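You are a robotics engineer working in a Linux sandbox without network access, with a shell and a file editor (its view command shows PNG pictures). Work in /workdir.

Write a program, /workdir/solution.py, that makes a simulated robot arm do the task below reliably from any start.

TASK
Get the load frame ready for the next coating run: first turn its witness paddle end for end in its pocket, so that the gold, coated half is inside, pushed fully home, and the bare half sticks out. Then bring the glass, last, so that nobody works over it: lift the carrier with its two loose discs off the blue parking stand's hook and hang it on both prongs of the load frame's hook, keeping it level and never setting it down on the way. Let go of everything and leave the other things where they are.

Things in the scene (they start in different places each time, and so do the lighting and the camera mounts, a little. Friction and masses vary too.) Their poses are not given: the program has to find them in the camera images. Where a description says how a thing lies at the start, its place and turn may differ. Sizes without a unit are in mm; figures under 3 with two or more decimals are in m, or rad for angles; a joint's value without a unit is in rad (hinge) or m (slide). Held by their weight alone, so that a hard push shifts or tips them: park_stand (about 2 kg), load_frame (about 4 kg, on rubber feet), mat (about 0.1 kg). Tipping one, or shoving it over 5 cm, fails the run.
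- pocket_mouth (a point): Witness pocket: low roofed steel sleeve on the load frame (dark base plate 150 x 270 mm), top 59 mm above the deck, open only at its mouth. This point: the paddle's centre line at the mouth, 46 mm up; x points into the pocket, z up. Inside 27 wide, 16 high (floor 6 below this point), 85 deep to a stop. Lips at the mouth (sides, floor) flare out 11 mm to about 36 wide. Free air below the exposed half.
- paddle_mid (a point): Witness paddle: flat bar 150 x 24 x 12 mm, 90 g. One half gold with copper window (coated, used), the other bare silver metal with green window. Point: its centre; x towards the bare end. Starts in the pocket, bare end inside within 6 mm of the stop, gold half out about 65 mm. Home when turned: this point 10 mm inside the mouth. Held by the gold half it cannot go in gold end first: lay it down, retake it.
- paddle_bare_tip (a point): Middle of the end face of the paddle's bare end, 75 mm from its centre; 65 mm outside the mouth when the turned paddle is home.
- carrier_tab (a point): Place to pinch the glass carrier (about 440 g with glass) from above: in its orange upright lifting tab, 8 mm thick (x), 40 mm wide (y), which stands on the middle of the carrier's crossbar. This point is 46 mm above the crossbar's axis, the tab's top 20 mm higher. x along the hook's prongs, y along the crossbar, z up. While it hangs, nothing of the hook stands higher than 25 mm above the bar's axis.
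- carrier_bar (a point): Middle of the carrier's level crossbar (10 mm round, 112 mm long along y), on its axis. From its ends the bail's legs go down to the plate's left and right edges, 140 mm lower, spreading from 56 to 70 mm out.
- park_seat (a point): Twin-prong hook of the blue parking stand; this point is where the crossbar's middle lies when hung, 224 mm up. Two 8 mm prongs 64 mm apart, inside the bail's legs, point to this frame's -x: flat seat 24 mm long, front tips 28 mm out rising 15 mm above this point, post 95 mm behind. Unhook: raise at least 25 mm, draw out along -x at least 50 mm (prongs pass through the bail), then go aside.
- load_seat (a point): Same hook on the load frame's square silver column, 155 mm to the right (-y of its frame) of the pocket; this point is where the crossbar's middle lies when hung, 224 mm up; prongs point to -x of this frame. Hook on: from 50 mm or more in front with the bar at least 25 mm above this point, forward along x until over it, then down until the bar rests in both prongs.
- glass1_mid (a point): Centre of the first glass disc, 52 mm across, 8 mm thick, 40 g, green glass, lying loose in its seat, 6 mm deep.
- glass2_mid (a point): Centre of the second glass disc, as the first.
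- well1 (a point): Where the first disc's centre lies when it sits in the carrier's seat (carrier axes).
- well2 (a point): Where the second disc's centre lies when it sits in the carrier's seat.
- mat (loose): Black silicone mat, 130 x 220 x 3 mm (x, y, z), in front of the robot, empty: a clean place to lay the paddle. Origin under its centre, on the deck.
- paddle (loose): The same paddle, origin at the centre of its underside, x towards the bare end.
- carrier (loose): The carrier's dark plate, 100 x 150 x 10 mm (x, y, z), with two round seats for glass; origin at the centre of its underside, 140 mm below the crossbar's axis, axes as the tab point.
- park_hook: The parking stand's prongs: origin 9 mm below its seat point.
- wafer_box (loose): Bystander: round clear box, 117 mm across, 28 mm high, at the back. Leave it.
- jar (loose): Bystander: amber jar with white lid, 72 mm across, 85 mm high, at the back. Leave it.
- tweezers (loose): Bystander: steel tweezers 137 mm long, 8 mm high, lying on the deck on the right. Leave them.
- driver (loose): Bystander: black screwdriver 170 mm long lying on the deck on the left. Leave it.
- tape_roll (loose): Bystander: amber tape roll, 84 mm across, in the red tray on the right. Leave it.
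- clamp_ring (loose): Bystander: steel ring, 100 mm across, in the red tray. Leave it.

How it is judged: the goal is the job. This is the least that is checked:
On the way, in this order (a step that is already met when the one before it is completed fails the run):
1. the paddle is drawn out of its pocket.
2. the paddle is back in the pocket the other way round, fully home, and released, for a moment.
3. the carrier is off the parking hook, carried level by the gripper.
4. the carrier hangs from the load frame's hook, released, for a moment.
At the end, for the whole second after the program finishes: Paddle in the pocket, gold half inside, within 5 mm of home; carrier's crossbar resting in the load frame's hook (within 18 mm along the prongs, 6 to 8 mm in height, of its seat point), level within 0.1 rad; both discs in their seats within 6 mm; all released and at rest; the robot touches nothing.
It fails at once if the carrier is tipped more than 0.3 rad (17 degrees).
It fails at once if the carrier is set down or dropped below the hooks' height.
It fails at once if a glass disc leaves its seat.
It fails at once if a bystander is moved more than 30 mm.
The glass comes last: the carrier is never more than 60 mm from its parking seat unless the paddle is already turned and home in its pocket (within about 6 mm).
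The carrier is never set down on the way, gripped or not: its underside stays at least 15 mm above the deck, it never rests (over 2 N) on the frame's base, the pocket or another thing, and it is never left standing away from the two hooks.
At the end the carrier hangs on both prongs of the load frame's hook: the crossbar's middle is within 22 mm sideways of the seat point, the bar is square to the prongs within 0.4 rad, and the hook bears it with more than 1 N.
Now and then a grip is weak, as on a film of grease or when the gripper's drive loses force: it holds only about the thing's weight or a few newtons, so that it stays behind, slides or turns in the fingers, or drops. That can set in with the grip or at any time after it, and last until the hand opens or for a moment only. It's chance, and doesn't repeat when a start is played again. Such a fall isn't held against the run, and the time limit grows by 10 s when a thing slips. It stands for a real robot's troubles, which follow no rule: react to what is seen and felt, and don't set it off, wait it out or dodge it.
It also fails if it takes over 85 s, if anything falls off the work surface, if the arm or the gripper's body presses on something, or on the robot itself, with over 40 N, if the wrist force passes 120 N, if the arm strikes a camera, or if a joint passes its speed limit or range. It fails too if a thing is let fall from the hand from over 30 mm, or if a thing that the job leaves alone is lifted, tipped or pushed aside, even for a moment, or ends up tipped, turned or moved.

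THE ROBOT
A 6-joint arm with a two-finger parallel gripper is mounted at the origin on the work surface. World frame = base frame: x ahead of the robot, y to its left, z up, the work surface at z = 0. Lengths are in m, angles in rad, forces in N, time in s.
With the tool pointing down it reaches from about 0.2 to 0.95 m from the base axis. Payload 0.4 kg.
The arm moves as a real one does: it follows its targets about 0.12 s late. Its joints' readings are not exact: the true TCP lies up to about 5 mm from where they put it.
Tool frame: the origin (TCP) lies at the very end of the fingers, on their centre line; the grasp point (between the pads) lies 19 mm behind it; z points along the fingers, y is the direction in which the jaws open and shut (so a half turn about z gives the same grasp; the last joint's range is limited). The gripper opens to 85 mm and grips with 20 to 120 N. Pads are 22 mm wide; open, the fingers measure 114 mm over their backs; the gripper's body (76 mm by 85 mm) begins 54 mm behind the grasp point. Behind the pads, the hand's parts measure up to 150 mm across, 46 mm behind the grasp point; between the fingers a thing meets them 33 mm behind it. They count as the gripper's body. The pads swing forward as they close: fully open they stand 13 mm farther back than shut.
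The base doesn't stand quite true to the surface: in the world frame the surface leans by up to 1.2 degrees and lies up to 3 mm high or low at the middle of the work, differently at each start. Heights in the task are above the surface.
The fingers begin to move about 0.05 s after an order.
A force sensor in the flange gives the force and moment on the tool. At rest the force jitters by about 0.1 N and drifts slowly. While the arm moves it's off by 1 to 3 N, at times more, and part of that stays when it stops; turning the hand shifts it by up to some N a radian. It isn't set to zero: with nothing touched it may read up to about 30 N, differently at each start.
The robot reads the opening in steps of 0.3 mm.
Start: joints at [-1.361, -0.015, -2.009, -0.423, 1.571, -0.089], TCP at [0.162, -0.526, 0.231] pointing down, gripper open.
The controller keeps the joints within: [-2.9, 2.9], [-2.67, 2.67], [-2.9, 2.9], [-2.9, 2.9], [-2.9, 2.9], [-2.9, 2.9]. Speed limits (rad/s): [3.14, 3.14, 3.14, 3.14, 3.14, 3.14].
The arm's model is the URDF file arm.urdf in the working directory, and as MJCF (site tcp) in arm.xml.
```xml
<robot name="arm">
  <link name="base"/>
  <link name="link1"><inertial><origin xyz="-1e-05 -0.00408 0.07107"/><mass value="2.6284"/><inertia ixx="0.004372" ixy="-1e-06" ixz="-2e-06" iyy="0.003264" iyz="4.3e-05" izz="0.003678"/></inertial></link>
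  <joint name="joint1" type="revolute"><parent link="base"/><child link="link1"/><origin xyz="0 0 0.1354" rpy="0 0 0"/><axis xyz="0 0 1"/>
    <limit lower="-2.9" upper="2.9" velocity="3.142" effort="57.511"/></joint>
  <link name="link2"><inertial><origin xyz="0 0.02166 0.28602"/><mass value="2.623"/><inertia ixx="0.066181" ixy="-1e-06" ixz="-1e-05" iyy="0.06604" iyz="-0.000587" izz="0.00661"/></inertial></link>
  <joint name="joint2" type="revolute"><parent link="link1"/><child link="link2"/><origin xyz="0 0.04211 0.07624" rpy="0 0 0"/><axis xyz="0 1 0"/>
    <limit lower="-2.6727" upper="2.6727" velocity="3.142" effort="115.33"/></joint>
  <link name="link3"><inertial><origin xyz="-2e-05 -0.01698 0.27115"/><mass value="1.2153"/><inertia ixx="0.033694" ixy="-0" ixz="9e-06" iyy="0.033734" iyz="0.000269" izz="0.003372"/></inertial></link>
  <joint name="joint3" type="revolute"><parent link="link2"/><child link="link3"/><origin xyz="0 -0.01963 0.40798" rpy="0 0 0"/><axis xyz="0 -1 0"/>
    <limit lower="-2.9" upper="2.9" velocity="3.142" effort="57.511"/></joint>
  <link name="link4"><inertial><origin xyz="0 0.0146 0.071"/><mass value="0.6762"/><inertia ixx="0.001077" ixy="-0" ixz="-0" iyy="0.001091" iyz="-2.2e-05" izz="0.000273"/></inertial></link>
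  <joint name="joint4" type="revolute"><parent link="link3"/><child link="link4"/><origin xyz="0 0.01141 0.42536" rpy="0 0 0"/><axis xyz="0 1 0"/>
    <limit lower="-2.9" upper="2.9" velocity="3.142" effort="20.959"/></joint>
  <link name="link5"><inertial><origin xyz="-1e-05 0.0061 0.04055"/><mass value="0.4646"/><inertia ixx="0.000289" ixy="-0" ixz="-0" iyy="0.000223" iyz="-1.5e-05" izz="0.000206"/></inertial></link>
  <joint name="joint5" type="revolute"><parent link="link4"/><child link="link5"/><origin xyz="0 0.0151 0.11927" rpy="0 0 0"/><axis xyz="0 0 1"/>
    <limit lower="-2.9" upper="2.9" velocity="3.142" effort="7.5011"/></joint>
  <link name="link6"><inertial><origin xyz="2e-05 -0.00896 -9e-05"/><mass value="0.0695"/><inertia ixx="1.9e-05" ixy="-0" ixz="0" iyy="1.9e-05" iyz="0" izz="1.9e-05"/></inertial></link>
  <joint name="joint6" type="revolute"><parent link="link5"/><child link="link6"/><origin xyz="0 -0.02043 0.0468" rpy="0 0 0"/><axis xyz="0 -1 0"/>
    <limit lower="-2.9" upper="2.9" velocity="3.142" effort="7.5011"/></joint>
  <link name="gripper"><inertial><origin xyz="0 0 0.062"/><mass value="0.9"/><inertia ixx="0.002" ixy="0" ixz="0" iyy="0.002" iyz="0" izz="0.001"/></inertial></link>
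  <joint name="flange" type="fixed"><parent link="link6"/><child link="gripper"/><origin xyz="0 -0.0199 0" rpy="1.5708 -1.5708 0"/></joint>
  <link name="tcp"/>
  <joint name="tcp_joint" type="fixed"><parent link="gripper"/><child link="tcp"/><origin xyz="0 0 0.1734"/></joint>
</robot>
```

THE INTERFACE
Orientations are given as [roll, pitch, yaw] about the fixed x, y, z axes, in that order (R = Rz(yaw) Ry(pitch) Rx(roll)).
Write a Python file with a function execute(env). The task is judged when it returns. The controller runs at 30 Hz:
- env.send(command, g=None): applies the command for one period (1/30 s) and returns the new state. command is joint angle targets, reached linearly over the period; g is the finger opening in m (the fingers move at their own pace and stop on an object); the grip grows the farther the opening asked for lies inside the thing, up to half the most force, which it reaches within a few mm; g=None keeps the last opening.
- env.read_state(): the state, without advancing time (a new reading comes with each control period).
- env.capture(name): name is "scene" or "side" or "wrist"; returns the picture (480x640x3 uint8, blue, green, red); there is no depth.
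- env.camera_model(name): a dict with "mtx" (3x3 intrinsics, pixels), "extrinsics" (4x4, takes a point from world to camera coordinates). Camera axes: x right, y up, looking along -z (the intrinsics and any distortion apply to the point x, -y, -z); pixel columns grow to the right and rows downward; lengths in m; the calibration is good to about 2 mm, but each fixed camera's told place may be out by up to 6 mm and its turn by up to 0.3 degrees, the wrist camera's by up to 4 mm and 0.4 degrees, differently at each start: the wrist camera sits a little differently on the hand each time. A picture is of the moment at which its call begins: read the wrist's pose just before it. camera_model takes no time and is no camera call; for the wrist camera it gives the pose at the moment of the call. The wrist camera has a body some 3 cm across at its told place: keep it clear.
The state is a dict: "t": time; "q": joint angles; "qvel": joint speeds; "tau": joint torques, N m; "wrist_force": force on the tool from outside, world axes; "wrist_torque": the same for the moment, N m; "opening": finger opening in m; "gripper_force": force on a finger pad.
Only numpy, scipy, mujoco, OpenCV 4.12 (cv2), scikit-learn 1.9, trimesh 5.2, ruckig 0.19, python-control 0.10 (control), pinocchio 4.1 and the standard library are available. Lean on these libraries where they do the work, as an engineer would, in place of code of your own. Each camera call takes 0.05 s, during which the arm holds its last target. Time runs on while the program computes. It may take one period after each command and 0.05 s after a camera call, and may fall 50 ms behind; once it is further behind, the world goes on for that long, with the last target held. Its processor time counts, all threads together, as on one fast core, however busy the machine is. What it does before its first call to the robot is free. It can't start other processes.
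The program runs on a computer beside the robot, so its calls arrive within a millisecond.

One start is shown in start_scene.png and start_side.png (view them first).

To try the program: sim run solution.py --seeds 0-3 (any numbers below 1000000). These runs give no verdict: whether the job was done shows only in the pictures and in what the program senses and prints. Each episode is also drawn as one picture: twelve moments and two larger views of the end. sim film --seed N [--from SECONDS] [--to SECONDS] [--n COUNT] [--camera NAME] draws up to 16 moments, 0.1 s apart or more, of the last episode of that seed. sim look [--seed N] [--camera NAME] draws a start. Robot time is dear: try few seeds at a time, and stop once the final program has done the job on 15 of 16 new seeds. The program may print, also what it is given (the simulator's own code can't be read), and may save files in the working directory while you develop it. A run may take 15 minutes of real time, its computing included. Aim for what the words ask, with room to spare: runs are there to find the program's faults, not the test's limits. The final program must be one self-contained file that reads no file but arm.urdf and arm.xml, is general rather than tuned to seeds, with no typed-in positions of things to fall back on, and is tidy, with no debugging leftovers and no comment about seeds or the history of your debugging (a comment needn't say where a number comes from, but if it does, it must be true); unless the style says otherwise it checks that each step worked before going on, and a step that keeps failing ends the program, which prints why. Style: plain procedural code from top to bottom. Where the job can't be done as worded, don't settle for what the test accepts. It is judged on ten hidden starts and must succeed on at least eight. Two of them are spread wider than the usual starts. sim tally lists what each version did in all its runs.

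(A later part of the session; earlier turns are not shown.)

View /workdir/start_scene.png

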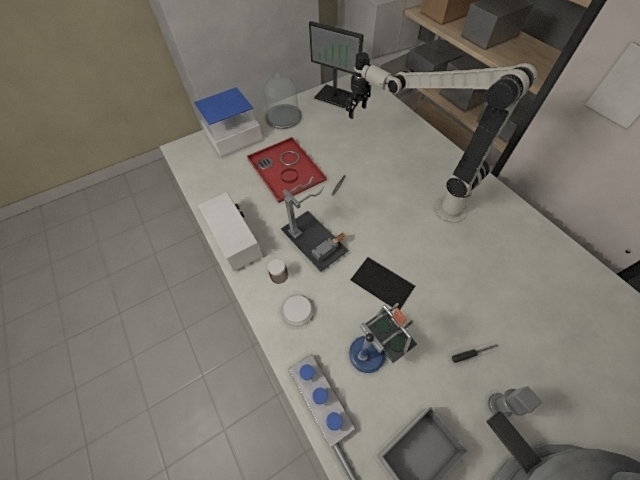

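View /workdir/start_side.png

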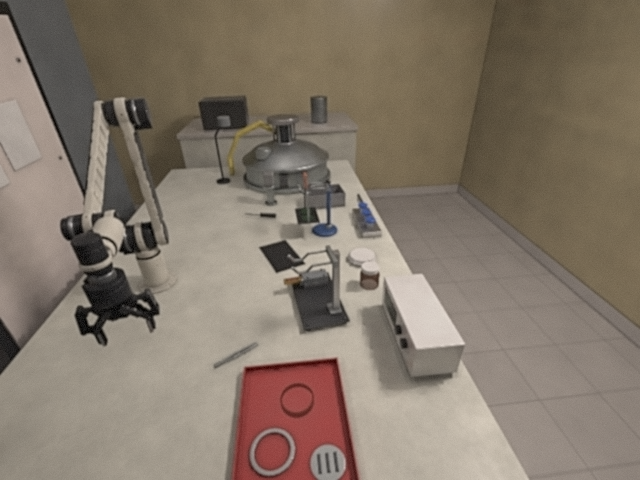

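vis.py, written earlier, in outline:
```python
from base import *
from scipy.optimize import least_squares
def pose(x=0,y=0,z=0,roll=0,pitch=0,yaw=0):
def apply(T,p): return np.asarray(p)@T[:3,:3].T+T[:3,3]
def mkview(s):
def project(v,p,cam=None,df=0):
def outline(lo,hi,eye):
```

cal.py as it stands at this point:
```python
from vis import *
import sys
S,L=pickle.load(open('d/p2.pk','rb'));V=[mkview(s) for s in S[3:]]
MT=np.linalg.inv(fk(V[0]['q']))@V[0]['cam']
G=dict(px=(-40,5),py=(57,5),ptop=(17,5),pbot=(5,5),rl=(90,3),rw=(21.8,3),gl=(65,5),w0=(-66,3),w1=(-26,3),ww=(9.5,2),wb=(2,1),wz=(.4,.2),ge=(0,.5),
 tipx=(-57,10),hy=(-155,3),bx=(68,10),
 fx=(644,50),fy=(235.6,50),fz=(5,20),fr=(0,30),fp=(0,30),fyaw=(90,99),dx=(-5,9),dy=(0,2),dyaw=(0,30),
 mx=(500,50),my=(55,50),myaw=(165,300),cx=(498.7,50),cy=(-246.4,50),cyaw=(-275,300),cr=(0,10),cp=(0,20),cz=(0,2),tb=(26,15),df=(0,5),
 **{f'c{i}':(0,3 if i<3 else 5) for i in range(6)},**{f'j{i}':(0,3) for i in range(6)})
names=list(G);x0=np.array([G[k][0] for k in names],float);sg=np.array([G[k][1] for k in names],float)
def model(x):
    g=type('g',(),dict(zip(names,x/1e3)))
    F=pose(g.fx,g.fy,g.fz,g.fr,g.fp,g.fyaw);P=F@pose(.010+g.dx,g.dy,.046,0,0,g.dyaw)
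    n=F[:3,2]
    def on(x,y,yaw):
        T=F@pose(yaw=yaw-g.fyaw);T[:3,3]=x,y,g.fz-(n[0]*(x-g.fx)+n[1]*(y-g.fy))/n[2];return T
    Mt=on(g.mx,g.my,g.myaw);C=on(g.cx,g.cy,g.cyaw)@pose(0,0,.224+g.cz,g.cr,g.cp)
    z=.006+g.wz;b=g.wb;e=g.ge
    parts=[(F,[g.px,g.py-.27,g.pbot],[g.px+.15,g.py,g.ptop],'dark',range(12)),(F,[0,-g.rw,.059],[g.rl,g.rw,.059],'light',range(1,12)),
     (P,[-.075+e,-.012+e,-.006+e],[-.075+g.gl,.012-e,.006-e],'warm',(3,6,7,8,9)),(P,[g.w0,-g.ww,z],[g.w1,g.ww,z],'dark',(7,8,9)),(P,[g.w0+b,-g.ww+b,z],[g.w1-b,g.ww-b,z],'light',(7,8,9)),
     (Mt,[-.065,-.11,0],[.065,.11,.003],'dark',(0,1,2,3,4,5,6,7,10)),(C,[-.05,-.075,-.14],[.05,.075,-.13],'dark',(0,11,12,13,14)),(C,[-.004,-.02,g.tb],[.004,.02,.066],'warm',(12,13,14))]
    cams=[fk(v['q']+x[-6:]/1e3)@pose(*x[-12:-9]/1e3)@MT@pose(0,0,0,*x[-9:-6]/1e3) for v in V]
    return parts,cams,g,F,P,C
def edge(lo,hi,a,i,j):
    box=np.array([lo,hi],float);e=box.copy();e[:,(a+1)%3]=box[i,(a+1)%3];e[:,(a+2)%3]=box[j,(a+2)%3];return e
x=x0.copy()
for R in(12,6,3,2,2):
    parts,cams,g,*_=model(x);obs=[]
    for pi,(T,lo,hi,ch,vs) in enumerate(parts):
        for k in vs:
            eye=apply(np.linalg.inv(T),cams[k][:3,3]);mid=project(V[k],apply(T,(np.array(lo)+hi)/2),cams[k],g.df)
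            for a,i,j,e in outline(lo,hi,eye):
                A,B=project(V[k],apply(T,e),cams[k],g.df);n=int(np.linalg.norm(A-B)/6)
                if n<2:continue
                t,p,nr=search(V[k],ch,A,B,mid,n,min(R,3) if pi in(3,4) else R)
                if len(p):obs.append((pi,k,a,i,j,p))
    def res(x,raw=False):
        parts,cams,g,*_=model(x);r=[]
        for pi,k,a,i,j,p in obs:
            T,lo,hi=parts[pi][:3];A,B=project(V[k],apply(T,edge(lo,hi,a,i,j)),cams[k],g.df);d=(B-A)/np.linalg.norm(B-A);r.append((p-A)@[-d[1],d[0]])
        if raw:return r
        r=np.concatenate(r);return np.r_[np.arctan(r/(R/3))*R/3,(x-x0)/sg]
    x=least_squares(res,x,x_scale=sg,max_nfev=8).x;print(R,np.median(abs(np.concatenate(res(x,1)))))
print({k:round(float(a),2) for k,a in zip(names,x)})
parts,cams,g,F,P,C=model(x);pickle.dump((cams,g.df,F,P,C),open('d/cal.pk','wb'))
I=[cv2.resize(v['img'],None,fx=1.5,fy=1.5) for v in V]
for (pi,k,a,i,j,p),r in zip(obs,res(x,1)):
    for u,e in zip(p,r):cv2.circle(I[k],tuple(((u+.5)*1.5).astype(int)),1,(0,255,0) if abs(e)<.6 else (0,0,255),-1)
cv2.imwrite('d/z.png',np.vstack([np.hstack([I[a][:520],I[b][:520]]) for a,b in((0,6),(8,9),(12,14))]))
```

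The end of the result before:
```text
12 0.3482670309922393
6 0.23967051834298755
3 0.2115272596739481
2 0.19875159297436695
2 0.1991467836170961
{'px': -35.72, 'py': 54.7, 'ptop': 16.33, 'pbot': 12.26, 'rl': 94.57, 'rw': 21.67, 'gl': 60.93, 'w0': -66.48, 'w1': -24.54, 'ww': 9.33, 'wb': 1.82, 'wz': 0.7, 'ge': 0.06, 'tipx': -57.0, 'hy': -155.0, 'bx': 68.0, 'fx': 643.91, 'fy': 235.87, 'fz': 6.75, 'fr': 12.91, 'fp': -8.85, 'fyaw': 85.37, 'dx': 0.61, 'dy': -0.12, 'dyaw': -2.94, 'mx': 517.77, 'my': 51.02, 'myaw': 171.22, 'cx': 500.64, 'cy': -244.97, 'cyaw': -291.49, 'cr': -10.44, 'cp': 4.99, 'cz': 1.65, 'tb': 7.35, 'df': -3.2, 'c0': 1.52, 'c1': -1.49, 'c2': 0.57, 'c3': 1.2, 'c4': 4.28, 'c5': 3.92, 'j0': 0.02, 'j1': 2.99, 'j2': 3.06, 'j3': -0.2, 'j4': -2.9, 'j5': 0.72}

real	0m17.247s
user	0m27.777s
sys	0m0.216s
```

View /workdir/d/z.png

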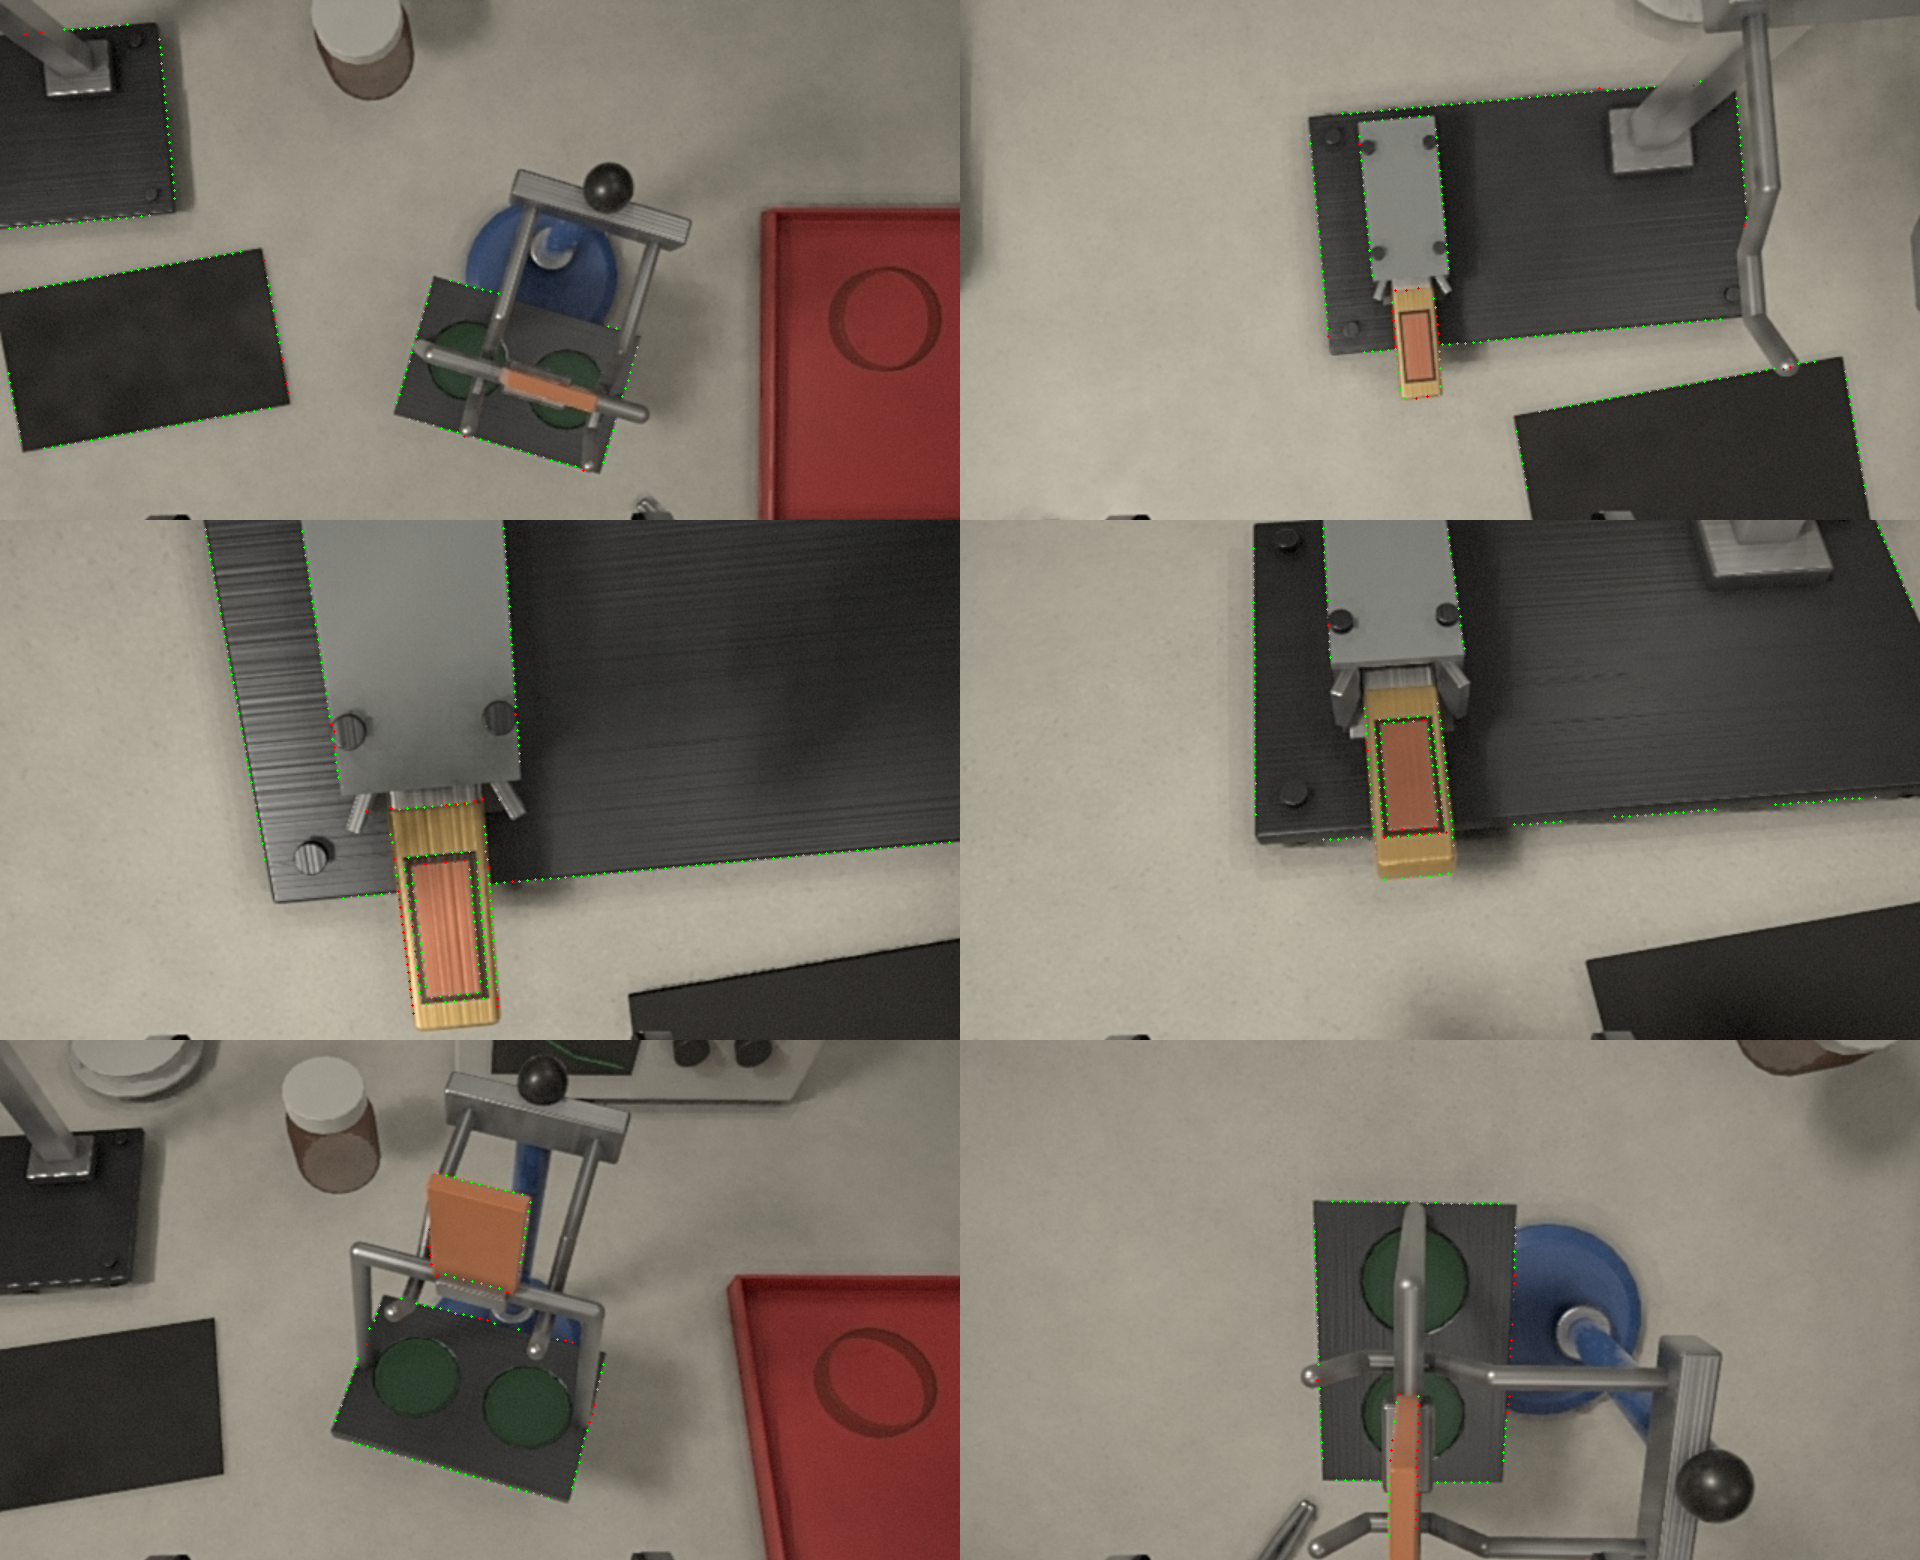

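```bash
cd /workdir; sed -i 's/fx=(644,50)/fx=(648.3,50)/; s/fy=(235.6,50)/fy=(236.2,50)/; s/gl=(65,5)/gl=(61,5)/; s/dx=(-5,9)/dx=(-4,9)/; s/for R in(12,6,3,2,2)/for R in(12,12,8,6,3,2)/; s/pbot=(5,5)/pbot=(5,2)/' cal.py; python cal.py; cat > rect.py <<'E'
from vis import *
S,L=pickle.load(open('d/p2.pk','rb'));V=[mkview(s) for s in S[3:]]
cams,df,F,P,C=pickle.load(open('d/cal.pk','rb'))
def tri(o,T):
    A=0;b=0
    for k,uv in o.items():
        r=cams[k][:3,:3]@np.r_[(np.array(uv)-V[k]['K'][:2,2])/V[k]['K'][0,0]/(1+df),1];r/=np.linalg.norm(r);Pm=np.eye(3)-np.outer(r,r);A=A+Pm;b=b+Pm@cams[k][:3,3]
    return apply(np.linalg.inv(T),np.linalg.solve(A,b))*1e3
for o in({2:(421,123),3:(242,223),5:(249,184),1:(151,123),4:(240,161)},{2:(508,114),3:(359,211),5:(266,293),1:(236,116),4:(353,151)}):print(tri(o,F))
for o in({0:(405,124),12:(361,26),13:(462,251),14:(503,297)},{0:(312,287),12:(262,181),13:(251,193),14:(233,224)},{0:(392,309),12:(358,207),13:(253,288),14:(238,339)},{12:(277,223),13:(304,149),14:(303,160)},{12:(352,244),14:(302,248)}):print(tri(o,C))
def rect(k,T,z,x0,y0):
    X,Y=np.meshgrid(np.arange(900)/4e3+x0,y0-np.arange(600)/4e3);uv=project(V[k],apply(T,np.dstack([X,Y,X*0+z])),cams[k],df).astype('f4')
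    im=cv2.remap(V[k]['img'],uv,None,cv2.INTER_CUBIC)
    for i in range(0,900,40):cv2.line(im,(i,0),(i,15),(0,0,255));cv2.putText(im,f'{x0*1e3+i/4:.0f}',(i,28),0,.35,(0,0,255))
    return im
cv2.imwrite('d/z.png',np.vstack([np.hstack([rect(5,F,.215,-.1,-.08),rect(3,F,.215,-.1,-.08)]),np.hstack([rect(14,C,-.009,-.07,.075),rect(14,C,-.13,-.07,.075)])]))
v=V[0];Tc=np.linalg.inv(fk(v['q']))@v['cam']
for y in(-.0427,.0427):print(project(v,[[.011,y,-.013],[-.011,y,-.013],[.011,y,-.05]],Tc))
E
python rect.py
```

View /workdir/d/z.png

```text
12 0.31507176993765434
12 0.2961613066641672
8 0.25616322957967574
6 0.24781880383742602
3 0.21067429172328603
2 0.19442620006489209
{'px': -35.71, 'py': 54.74, 'ptop': 16.42, 'pbot': 12.2, 'rl': 94.62, 'rw': 21.69, 'gl': 60.86, 'w0': -63.2, 'w1': -24.6, 'ww': 9.34, 'wb': 1.81, 'wz': 0.57, 'ge': 0.05, 'tipx': -57.0, 'hy': -155.0, 'bx': 68.0, 'fx': 643.93, 'fy': 235.87, 'fz': 6.7, 'fr': 12.49, 'fp': -9.1, 'fyaw': 85.42, 'dx': 0.66, 'dy': -0.12, 'dyaw': -3.05, 'mx': 517.8, 'my': 51.04, 'myaw': 171.26, 'cx': 500.72, 'cy': -245.07, 'cyaw': -291.53, 'cr': -10.17, 'cp': 5.32, 'cz': 1.58, 'tb': 7.23, 'df': -2.93, 'c0': 1.54, 'c1': -1.49, 'c2': 0.43, 'c3': 1.25, 'c4': 4.29, 'c5': 3.9, 'j0': 0.01, 'j1': 2.98, 'j2': 3.12, 'j3': -0.2, 'j4': -2.88, 'j5': 0.71}
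[ -53.022  -122.9087  236.6967]
[ -52.3625 -186.9958  237.266 ]
[101.6422  -3.7108  25.5723]
[-31.871   27.7867  12.3627]
[-31.6036 -36.6561  11.5882]
[   0.231    36.6585 -129.7224]
[   0.8079  -36.2541 -133.6554]
[[123.1279 330.2579]
 [131.8424 394.906 ]
 [ 61.337  412.0448]]
[[417.3263 330.0706]
 [412.6351 394.7017]
 [451.0103 411.7519]]
```

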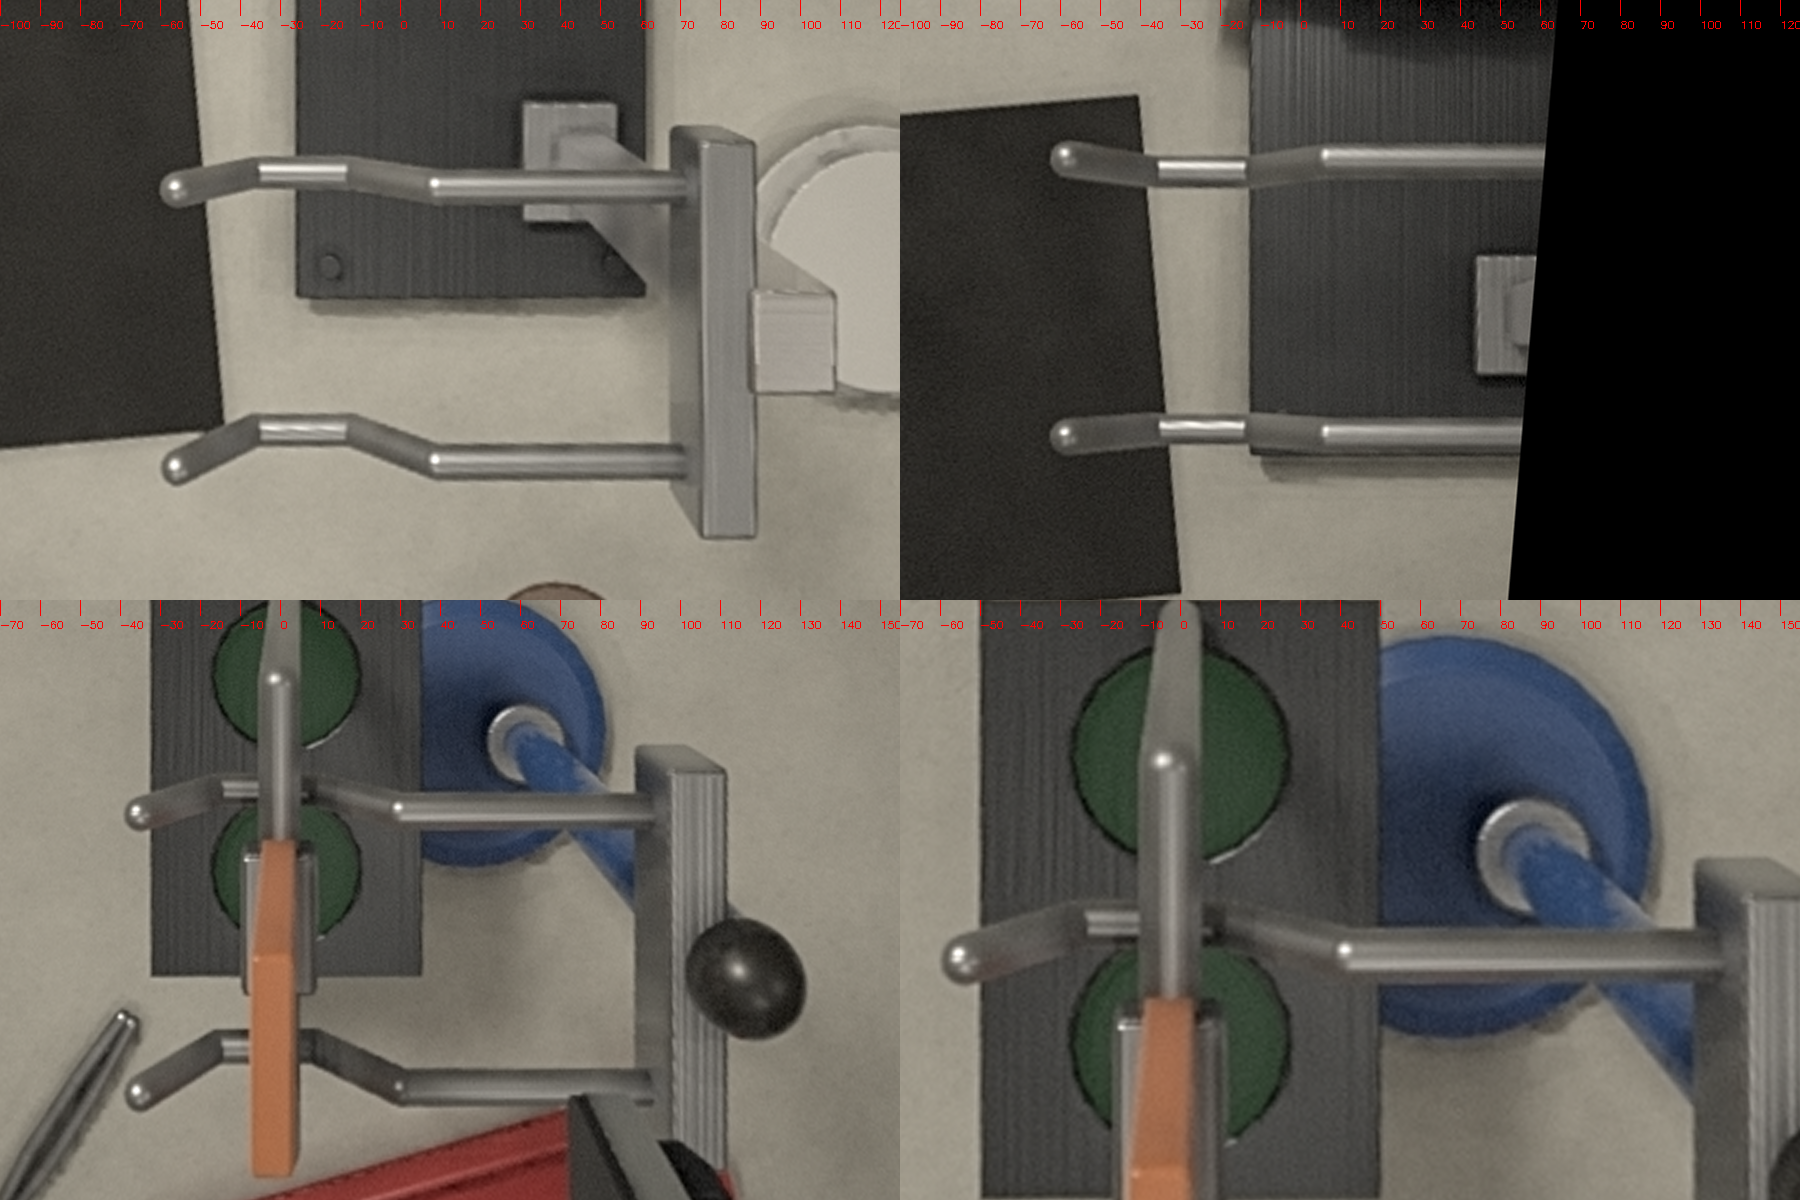

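```bash
cd /workdir; cat >> rect.py <<'E'
def rect2(k,T,z,x0):
    X,Y=np.meshgrid(np.arange(1800)/1e4+x0,.025-np.arange(500)/1e4);uv=project(V[k],apply(T,np.dstack([X,Y,X*0+z])),cams[k],df).astype('f4')
    im=cv2.remap(V[k]['img'],uv,None,cv2.INTER_CUBIC)
    for i in range(0,1800,50):cv2.line(im,(i,0),(i,15),(0,0,255));cv2.putText(im,f'{x0*1e3+i/10:.0f}',(i,28),0,.4,(0,0,255))
    from scipy.signal import find_peaks
    for name,pr,c in(('x',im[200:300].mean((0,2)),lambda i:x0*1e3+(i+.5)/10),('xside',im[400:450].mean((0,2)),lambda i:x0*1e3+(i+.5)/10),('y',im[:,250:450].mean((1,2)),lambda i:25-(i+.5)/10)):
        g=cv2.GaussianBlur(np.diff(pr),(1,0),0,sigmaY=2).ravel();print(k,z,name,[(round(float(c(i)),1),round(float(g[i]),1)) for i in find_peaks(abs(g),height=1.5,distance=5)[0]])
    return im
cv2.imwrite('d/z.png',np.vstack([rect2(8,P,.0063,-.08),rect2(7,F,.059,-.08),rect2(6,F,.059,-.08)]));rect2(7,P,.0063,-.08);rect2(8,F,.059,-.08);rect2(9,F,.059,-.08)
E
python rect.py | tail -18
```

View /workdir/d/z.png

```text
8 0.0063 x [(-75.3, -7.9), (-74.5, 5.9), (-67.8, 1.5), (-67.0, -13.0), (-65.0, 9.1), (-27.0, -8.0), (-25.5, -3.4), (-24.6, 14.0), (-13.0, -2.7), (-12.2, 5.2), (-8.2, -2.7), (-7.3, 3.5), (53.2, -14.7)]
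8 0.0063 xside [(-40.6, -2.5), (-36.5, -1.8), (-33.9, -4.0), (-16.9, 2.6), (-14.7, 3.0), (-9.8, 2.1), (-8.2, -2.0), (-7.3, 2.5), (4.0, -4.6), (12.2, 5.7), (51.8, -20.4)]
8 0.0063 y [(23.1, -1.8), (22.1, 1.7), (11.8, -5.8), (10.9, 12.3), (9.2, -9.9), (7.6, 9.1), (3.4, 3.0), (2.6, -3.5), (1.4, 2.2), (0.6, -4.1), (-0.4, 3.9), (-1.9, -4.5), (-3.1, 7.4), (-3.9, -3.4), (-4.9, -1.6), (-5.6, 3.3), (-6.4, -3.3), (-7.4, -7.8), (-8.4, 2.7), (-9.4, 10.5), (-10.8, -7.3), (-12.0, 5.8)]
7 0.059 x [(-62.5, -5.6), (-61.4, 4.8), (-53.9, -9.6), (-52.0, 7.5), (-15.0, -7.1), (-12.8, 12.7), (-1.5, -2.3), (-0.5, 4.8), (4.5, -3.2), (76.7, -13.0)]
7 0.059 xside [(-34.5, -2.4), (-29.4, -1.7), (-25.4, -3.8), (-5.2, 5.9), (-3.2, 2.1), (-0.5, 1.6), (1.2, 1.5), (2.8, -2.8), (4.5, 2.5), (15.7, -4.5), (23.3, 5.0), (75.2, -16.5)]
7 0.059 y [(23.1, -1.8), (11.8, -3.5), (10.8, 9.7), (8.9, -9.1), (7.4, 7.1), (3.2, 1.8), (2.1, -1.9), (0.4, -1.6), (-0.6, 1.9), (-2.1, -2.7), (-3.1, 3.9), (-4.2, -2.0), (-5.6, 1.7), (-7.2, -5.4), (-9.2, 8.8), (-10.6, -6.4), (-12.0, 6.6)]
6 0.059 x [(-65.0, -3.9), (-63.6, 3.7), (-55.5, -7.3), (-53.8, 6.4), (-16.4, -5.7), (-14.5, 8.5), (-2.0, 2.4), (94.8, -6.7)]
6 0.059 xside [(-46.6, -1.7), (-35.5, -3.3), (-6.2, 4.4), (-1.7, 2.2), (4.5, 2.3), (16.2, -4.3), (23.5, 5.3), (76.1, -5.0), (84.2, 6.4), (94.8, -7.4)]
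6 0.059 y [(23.1, -1.6), (12.7, -1.8), (11.2, 5.2), (9.2, -8.4), (7.6, 5.6), (-7.4, -5.0), (-9.0, 7.4), (-10.8, -3.9)]
7 0.0063 x [(-75.5, -5.5), (-74.5, 4.8), (-66.8, -9.4), (-64.8, 7.3), (-27.0, -7.0), (-24.6, 12.5), (-13.0, -2.3), (-12.2, 4.7), (-7.0, -3.2), (66.8, -13.3)]
7 0.0063 xside [(-47.0, -2.4), (-41.5, -1.5), (-37.5, -3.9), (-17.0, 5.3), (-14.8, 2.3), (-12.0, 1.6), (-10.3, 1.9), (-8.7, -2.5), (-6.8, 2.0), (4.5, -4.4), (12.3, 5.0), (65.3, -16.3)]
7 0.0063 y [(12.2, -2.2), (11.2, 9.7), (9.2, -10.2), (7.6, 8.4), (2.4, -1.6), (1.4, 1.6), (0.6, -1.9), (-0.4, 2.8), (-1.9, -3.6), (-2.9, 4.5), (-4.2, -2.0), (-5.6, 1.6), (-7.4, -5.8), (-9.2, 8.2), (-10.9, -5.8), (-12.0, 2.4)]
8 0.059 x [(-61.0, -8.1), (-60.0, 5.9), (-53.8, 1.6), (-52.8, -13.2), (-51.0, 9.5), (-14.5, -8.1), (-12.8, -3.3), (-12.0, 14.2), (-0.8, -2.7), (0.0, 5.3), (3.8, -2.8), (4.5, 3.5), (62.9, -14.3)]
8 0.059 xside [(-27.5, -2.6), (-23.6, -1.9), (-21.0, -4.1), (-4.7, 3.3), (-2.5, 2.8), (2.2, 1.8), (3.8, -2.0), (4.5, 3.1), (15.5, -4.6), (23.2, 5.7), (61.4, -20.4)]
8 0.059 y [(23.1, -2.0), (22.1, 1.8), (11.2, -5.0), (10.4, 12.2), (9.3, -6.3), (8.6, -8.7), (7.1, 7.2), (2.9, 3.4), (2.1, -3.8), (1.1, 1.9), (0.2, -3.4), (-0.6, 2.4), (-2.4, -3.1), (-3.2, 6.0), (-4.1, -3.0), (-5.8, 2.9), (-7.5, -6.5), (-9.4, 10.3), (-10.6, -6.9), (-12.0, 8.7)]
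9 0.059 x [(-72.0, -5.3), (-67.0, 4.8), (-66.0, -3.0), (-58.6, -9.3), (-56.6, 9.3), (-55.8, -2.2), (-19.5, -5.9), (-18.1, 9.4), (-6.5, 2.5), (0.8, -5.4), (2.0, 9.5), (4.5, 4.1), (64.8, -14.0)]
9 0.059 xside [(-61.5, -2.0), (-58.1, 3.5), (-19.1, 1.5), (-8.2, 2.5), (4.5, 4.8), (16.5, -7.6), (18.2, 5.2), (19.7, -2.0), (25.8, 6.4), (62.6, 1.7), (63.4, -16.0)]
9 0.059 y [(12.3, 8.8), (11.1, 2.7), (9.2, -9.9), (7.6, 7.3), (-7.1, -5.2), (-8.8, 11.0), (-10.1, -4.6), (-11.5, -6.6)]
```

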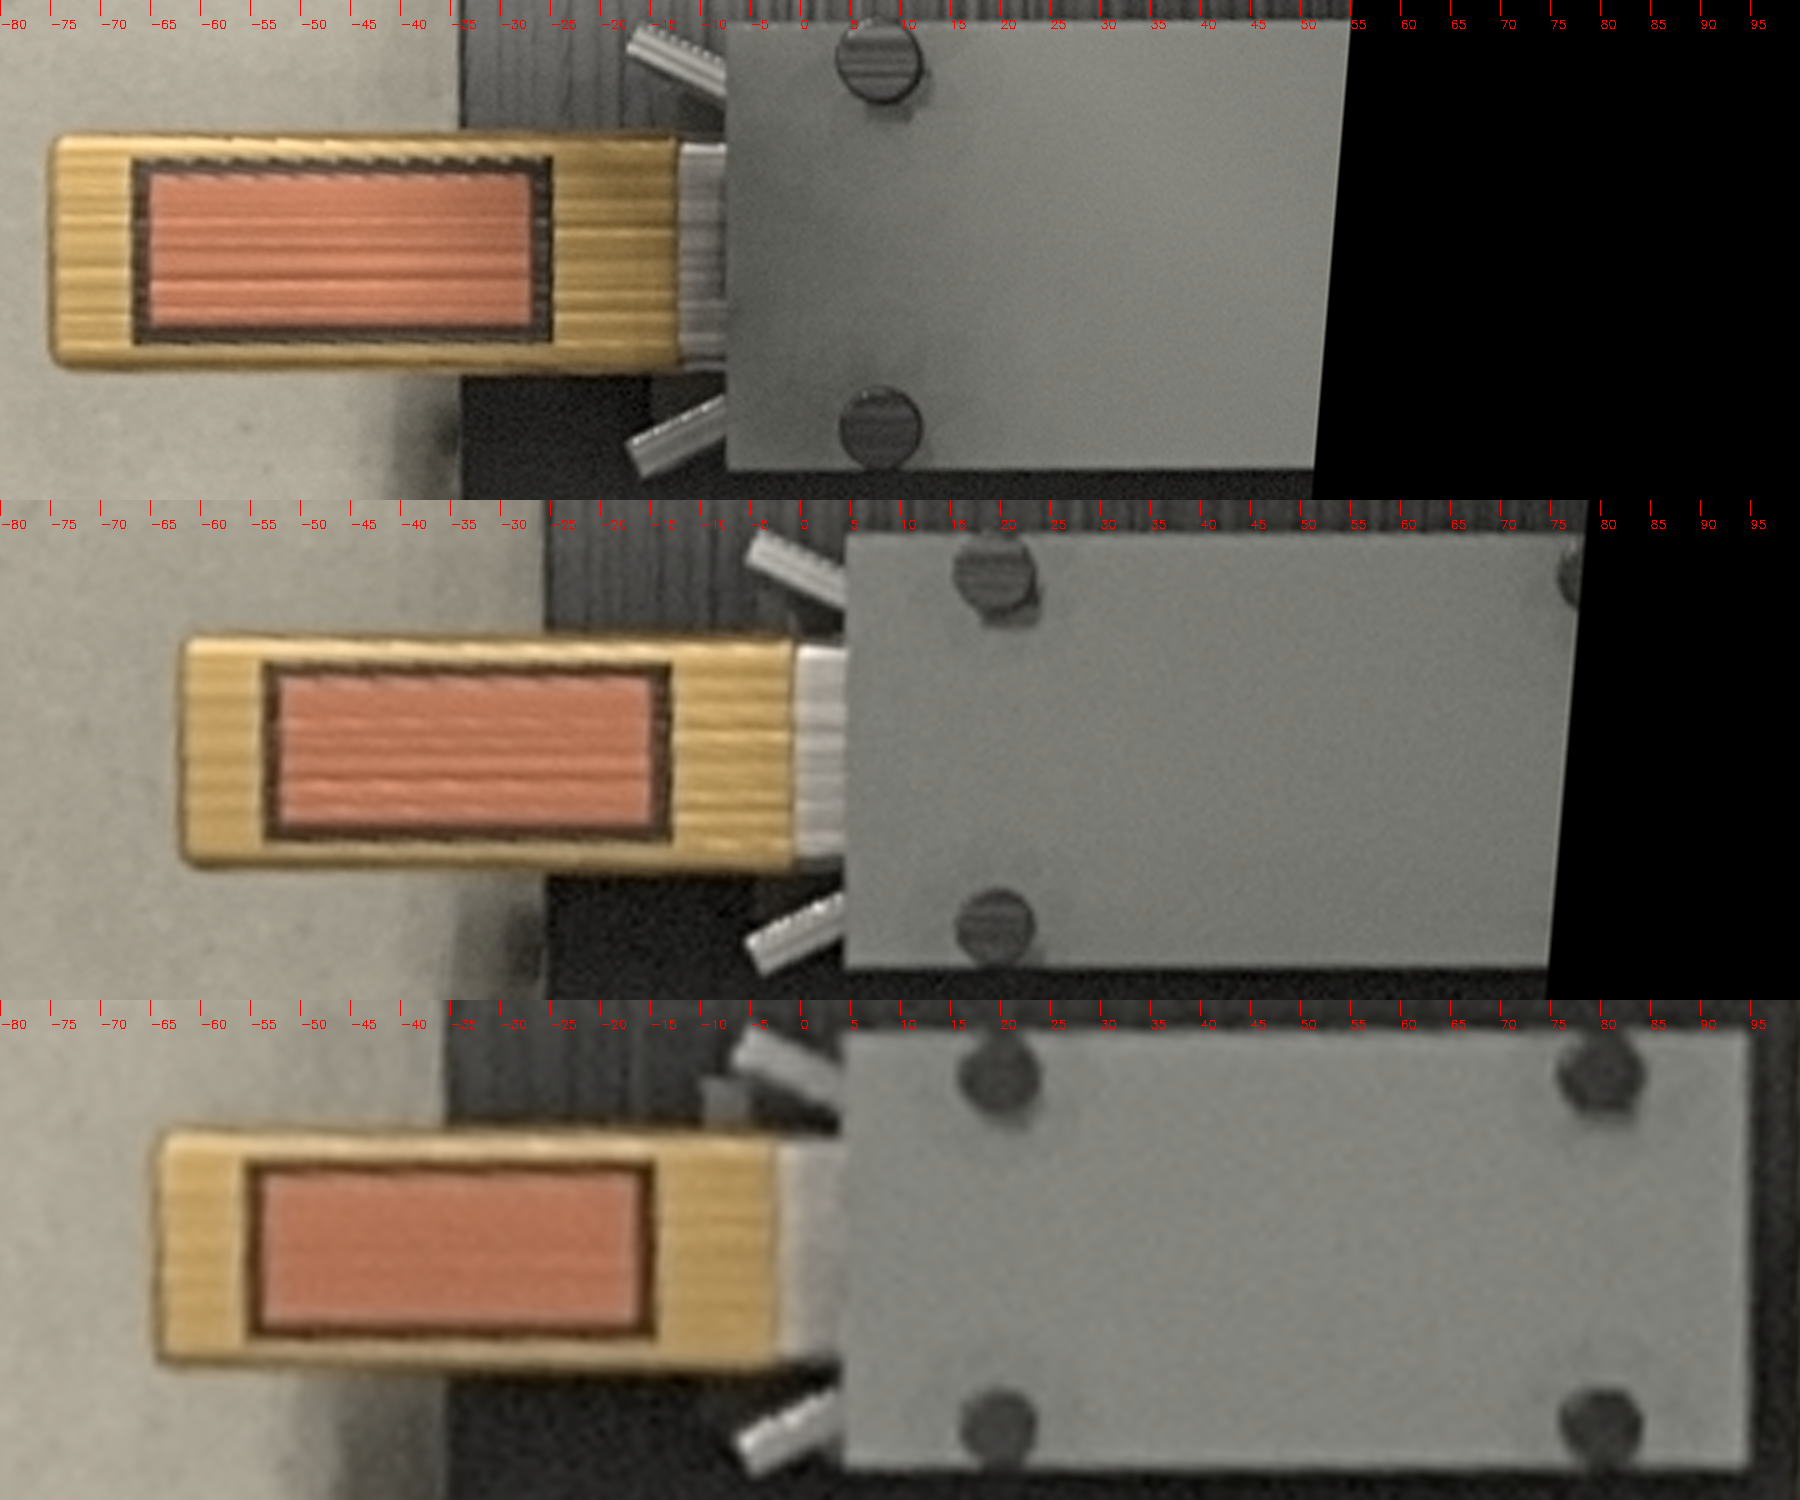

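```bash
cd /workdir; cat > fing.py <<'E'
from vis import *
S,L=pickle.load(open('d/p2.pk','rb'));v=mkview(S[2]);V0=mkview(S[3])
g=np.mean([mkview(S[k])['light'] for k in(2,5,6)],0)
cams,df,*_=pickle.load(open('d/cal.pk','rb'))
MT=np.linalg.inv(fk(v['q']))@v['cam']
for name,Tc in(('told',MT),('bundle',pose(.00154,-.00149,.00043)@MT@pose(0,0,0,.00125,.00429,.0039))):
  Tc=np.diag([1,-1,-1,1])@Tc
  def hit(u,r,ax,val):
    d=Tc[:3,:3]@np.r_[(np.array([u,r])-v['K'][:2,2])/v['K'][0,0],1];return (Tc[:3,3]+d*(val-Tc[ax,3])/d[ax])*1e3
  def ed(p,a):
    d=abs(np.diff(p));k=d.argmax();return a+k+.5+.5*(d[k-1]-d[k+1])/(d[k-1]-2*d[k]+d[k+1])
  print(name)
  for r in range(348,400,6):
    l,rr=ed(g[r,115:150],115),ed(g[r,405:430],405);print(r,round(l,1),round(rr,1),hit(l,r,1,.0427),hit(rr,r,1,-.0427))
  for c in(104,112,120,426,434,442):
    r=ed(g[330:355,c],330);print(c,round(r,1),hit(c,r,0,.011))
E
python fing.py
```

```text
told
348 126.8 420.2 [ 4.6357 42.7    12.0971] [  8.0782 -42.7     18.0653]
354 128.2 419.4 [ 2.3737 42.7    11.6979] [  5.8498 -42.7     17.5687]
360 128.7 419.3 [ 0.458  42.7    11.9067] [  4.1603 -42.7     17.9949]
366 129.5 418.6 [-1.6146 42.7    11.8859] [  2.0124 -42.7     17.7045]
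372 130.5 418.2 [-3.7562 42.7    11.7876] [  0.1227 -42.7     17.8514]
378 131.5 417.5 [-5.9486 42.7    11.6453] [ -2.1187 -42.7     17.4901]
384 132.1 417.3 [-7.9882 42.7    11.7604] [ -3.9196 -42.7     17.8162]
390 132.5 417.2 [-9.927  42.7    12.0406] [ -5.666  -42.7     18.2303]
396 132.5 417.4 [-11.6591  42.7     12.6227] [ -7.198  -42.7     18.9495]
104 343.3 [11.     45.2537 20.4448]
112 343.2 [11.     43.0766 20.3681]
120 342.6 [11.     40.9882 20.0463]
426 341.5 [ 11.     -43.7963  19.5767]
434 340.6 [ 11.     -46.1343  19.0765]
442 340.6 [ 11.     -48.3631  19.0808]
bundle
348 126.8 420.2 [ 7.8242 42.7    13.6096] [  7.3133 -42.7     13.6438]
354 128.2 419.4 [ 5.6079 42.7    13.2223] [  5.0054 -42.7     13.117 ]
360 128.7 419.3 [ 3.7345 42.7    13.4381] [  3.2433 -42.7     13.529 ]
366 129.5 418.6 [ 1.7066 42.7    13.4263] [  1.0149 -42.7     13.2114]
372 130.5 418.2 [-0.3891 42.7    13.3378] [ -0.9523 -42.7     13.339 ]
378 131.5 417.5 [-2.5344 42.7    13.2056] [ -3.278  -42.7     12.9485]
384 132.1 417.3 [-4.528  42.7    13.3287] [ -5.157  -42.7     13.2583]
390 132.5 417.2 [-6.4216 42.7    13.6155] [ -6.9815 -42.7     13.6579]
396 132.5 417.4 [-8.1105 42.7    14.2012] [ -8.5888 -42.7     14.369 ]
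104 343.3 [11.     47.7815 16.4242]
112 343.2 [11.     45.5425 16.3664]
120 342.6 [11.     43.3938 16.0557]
426 341.5 [ 11.     -43.5239  16.3943]
434 340.6 [ 11.     -45.9166  15.904 ]
442 340.6 [ 11.     -48.1943  15.9299]
```

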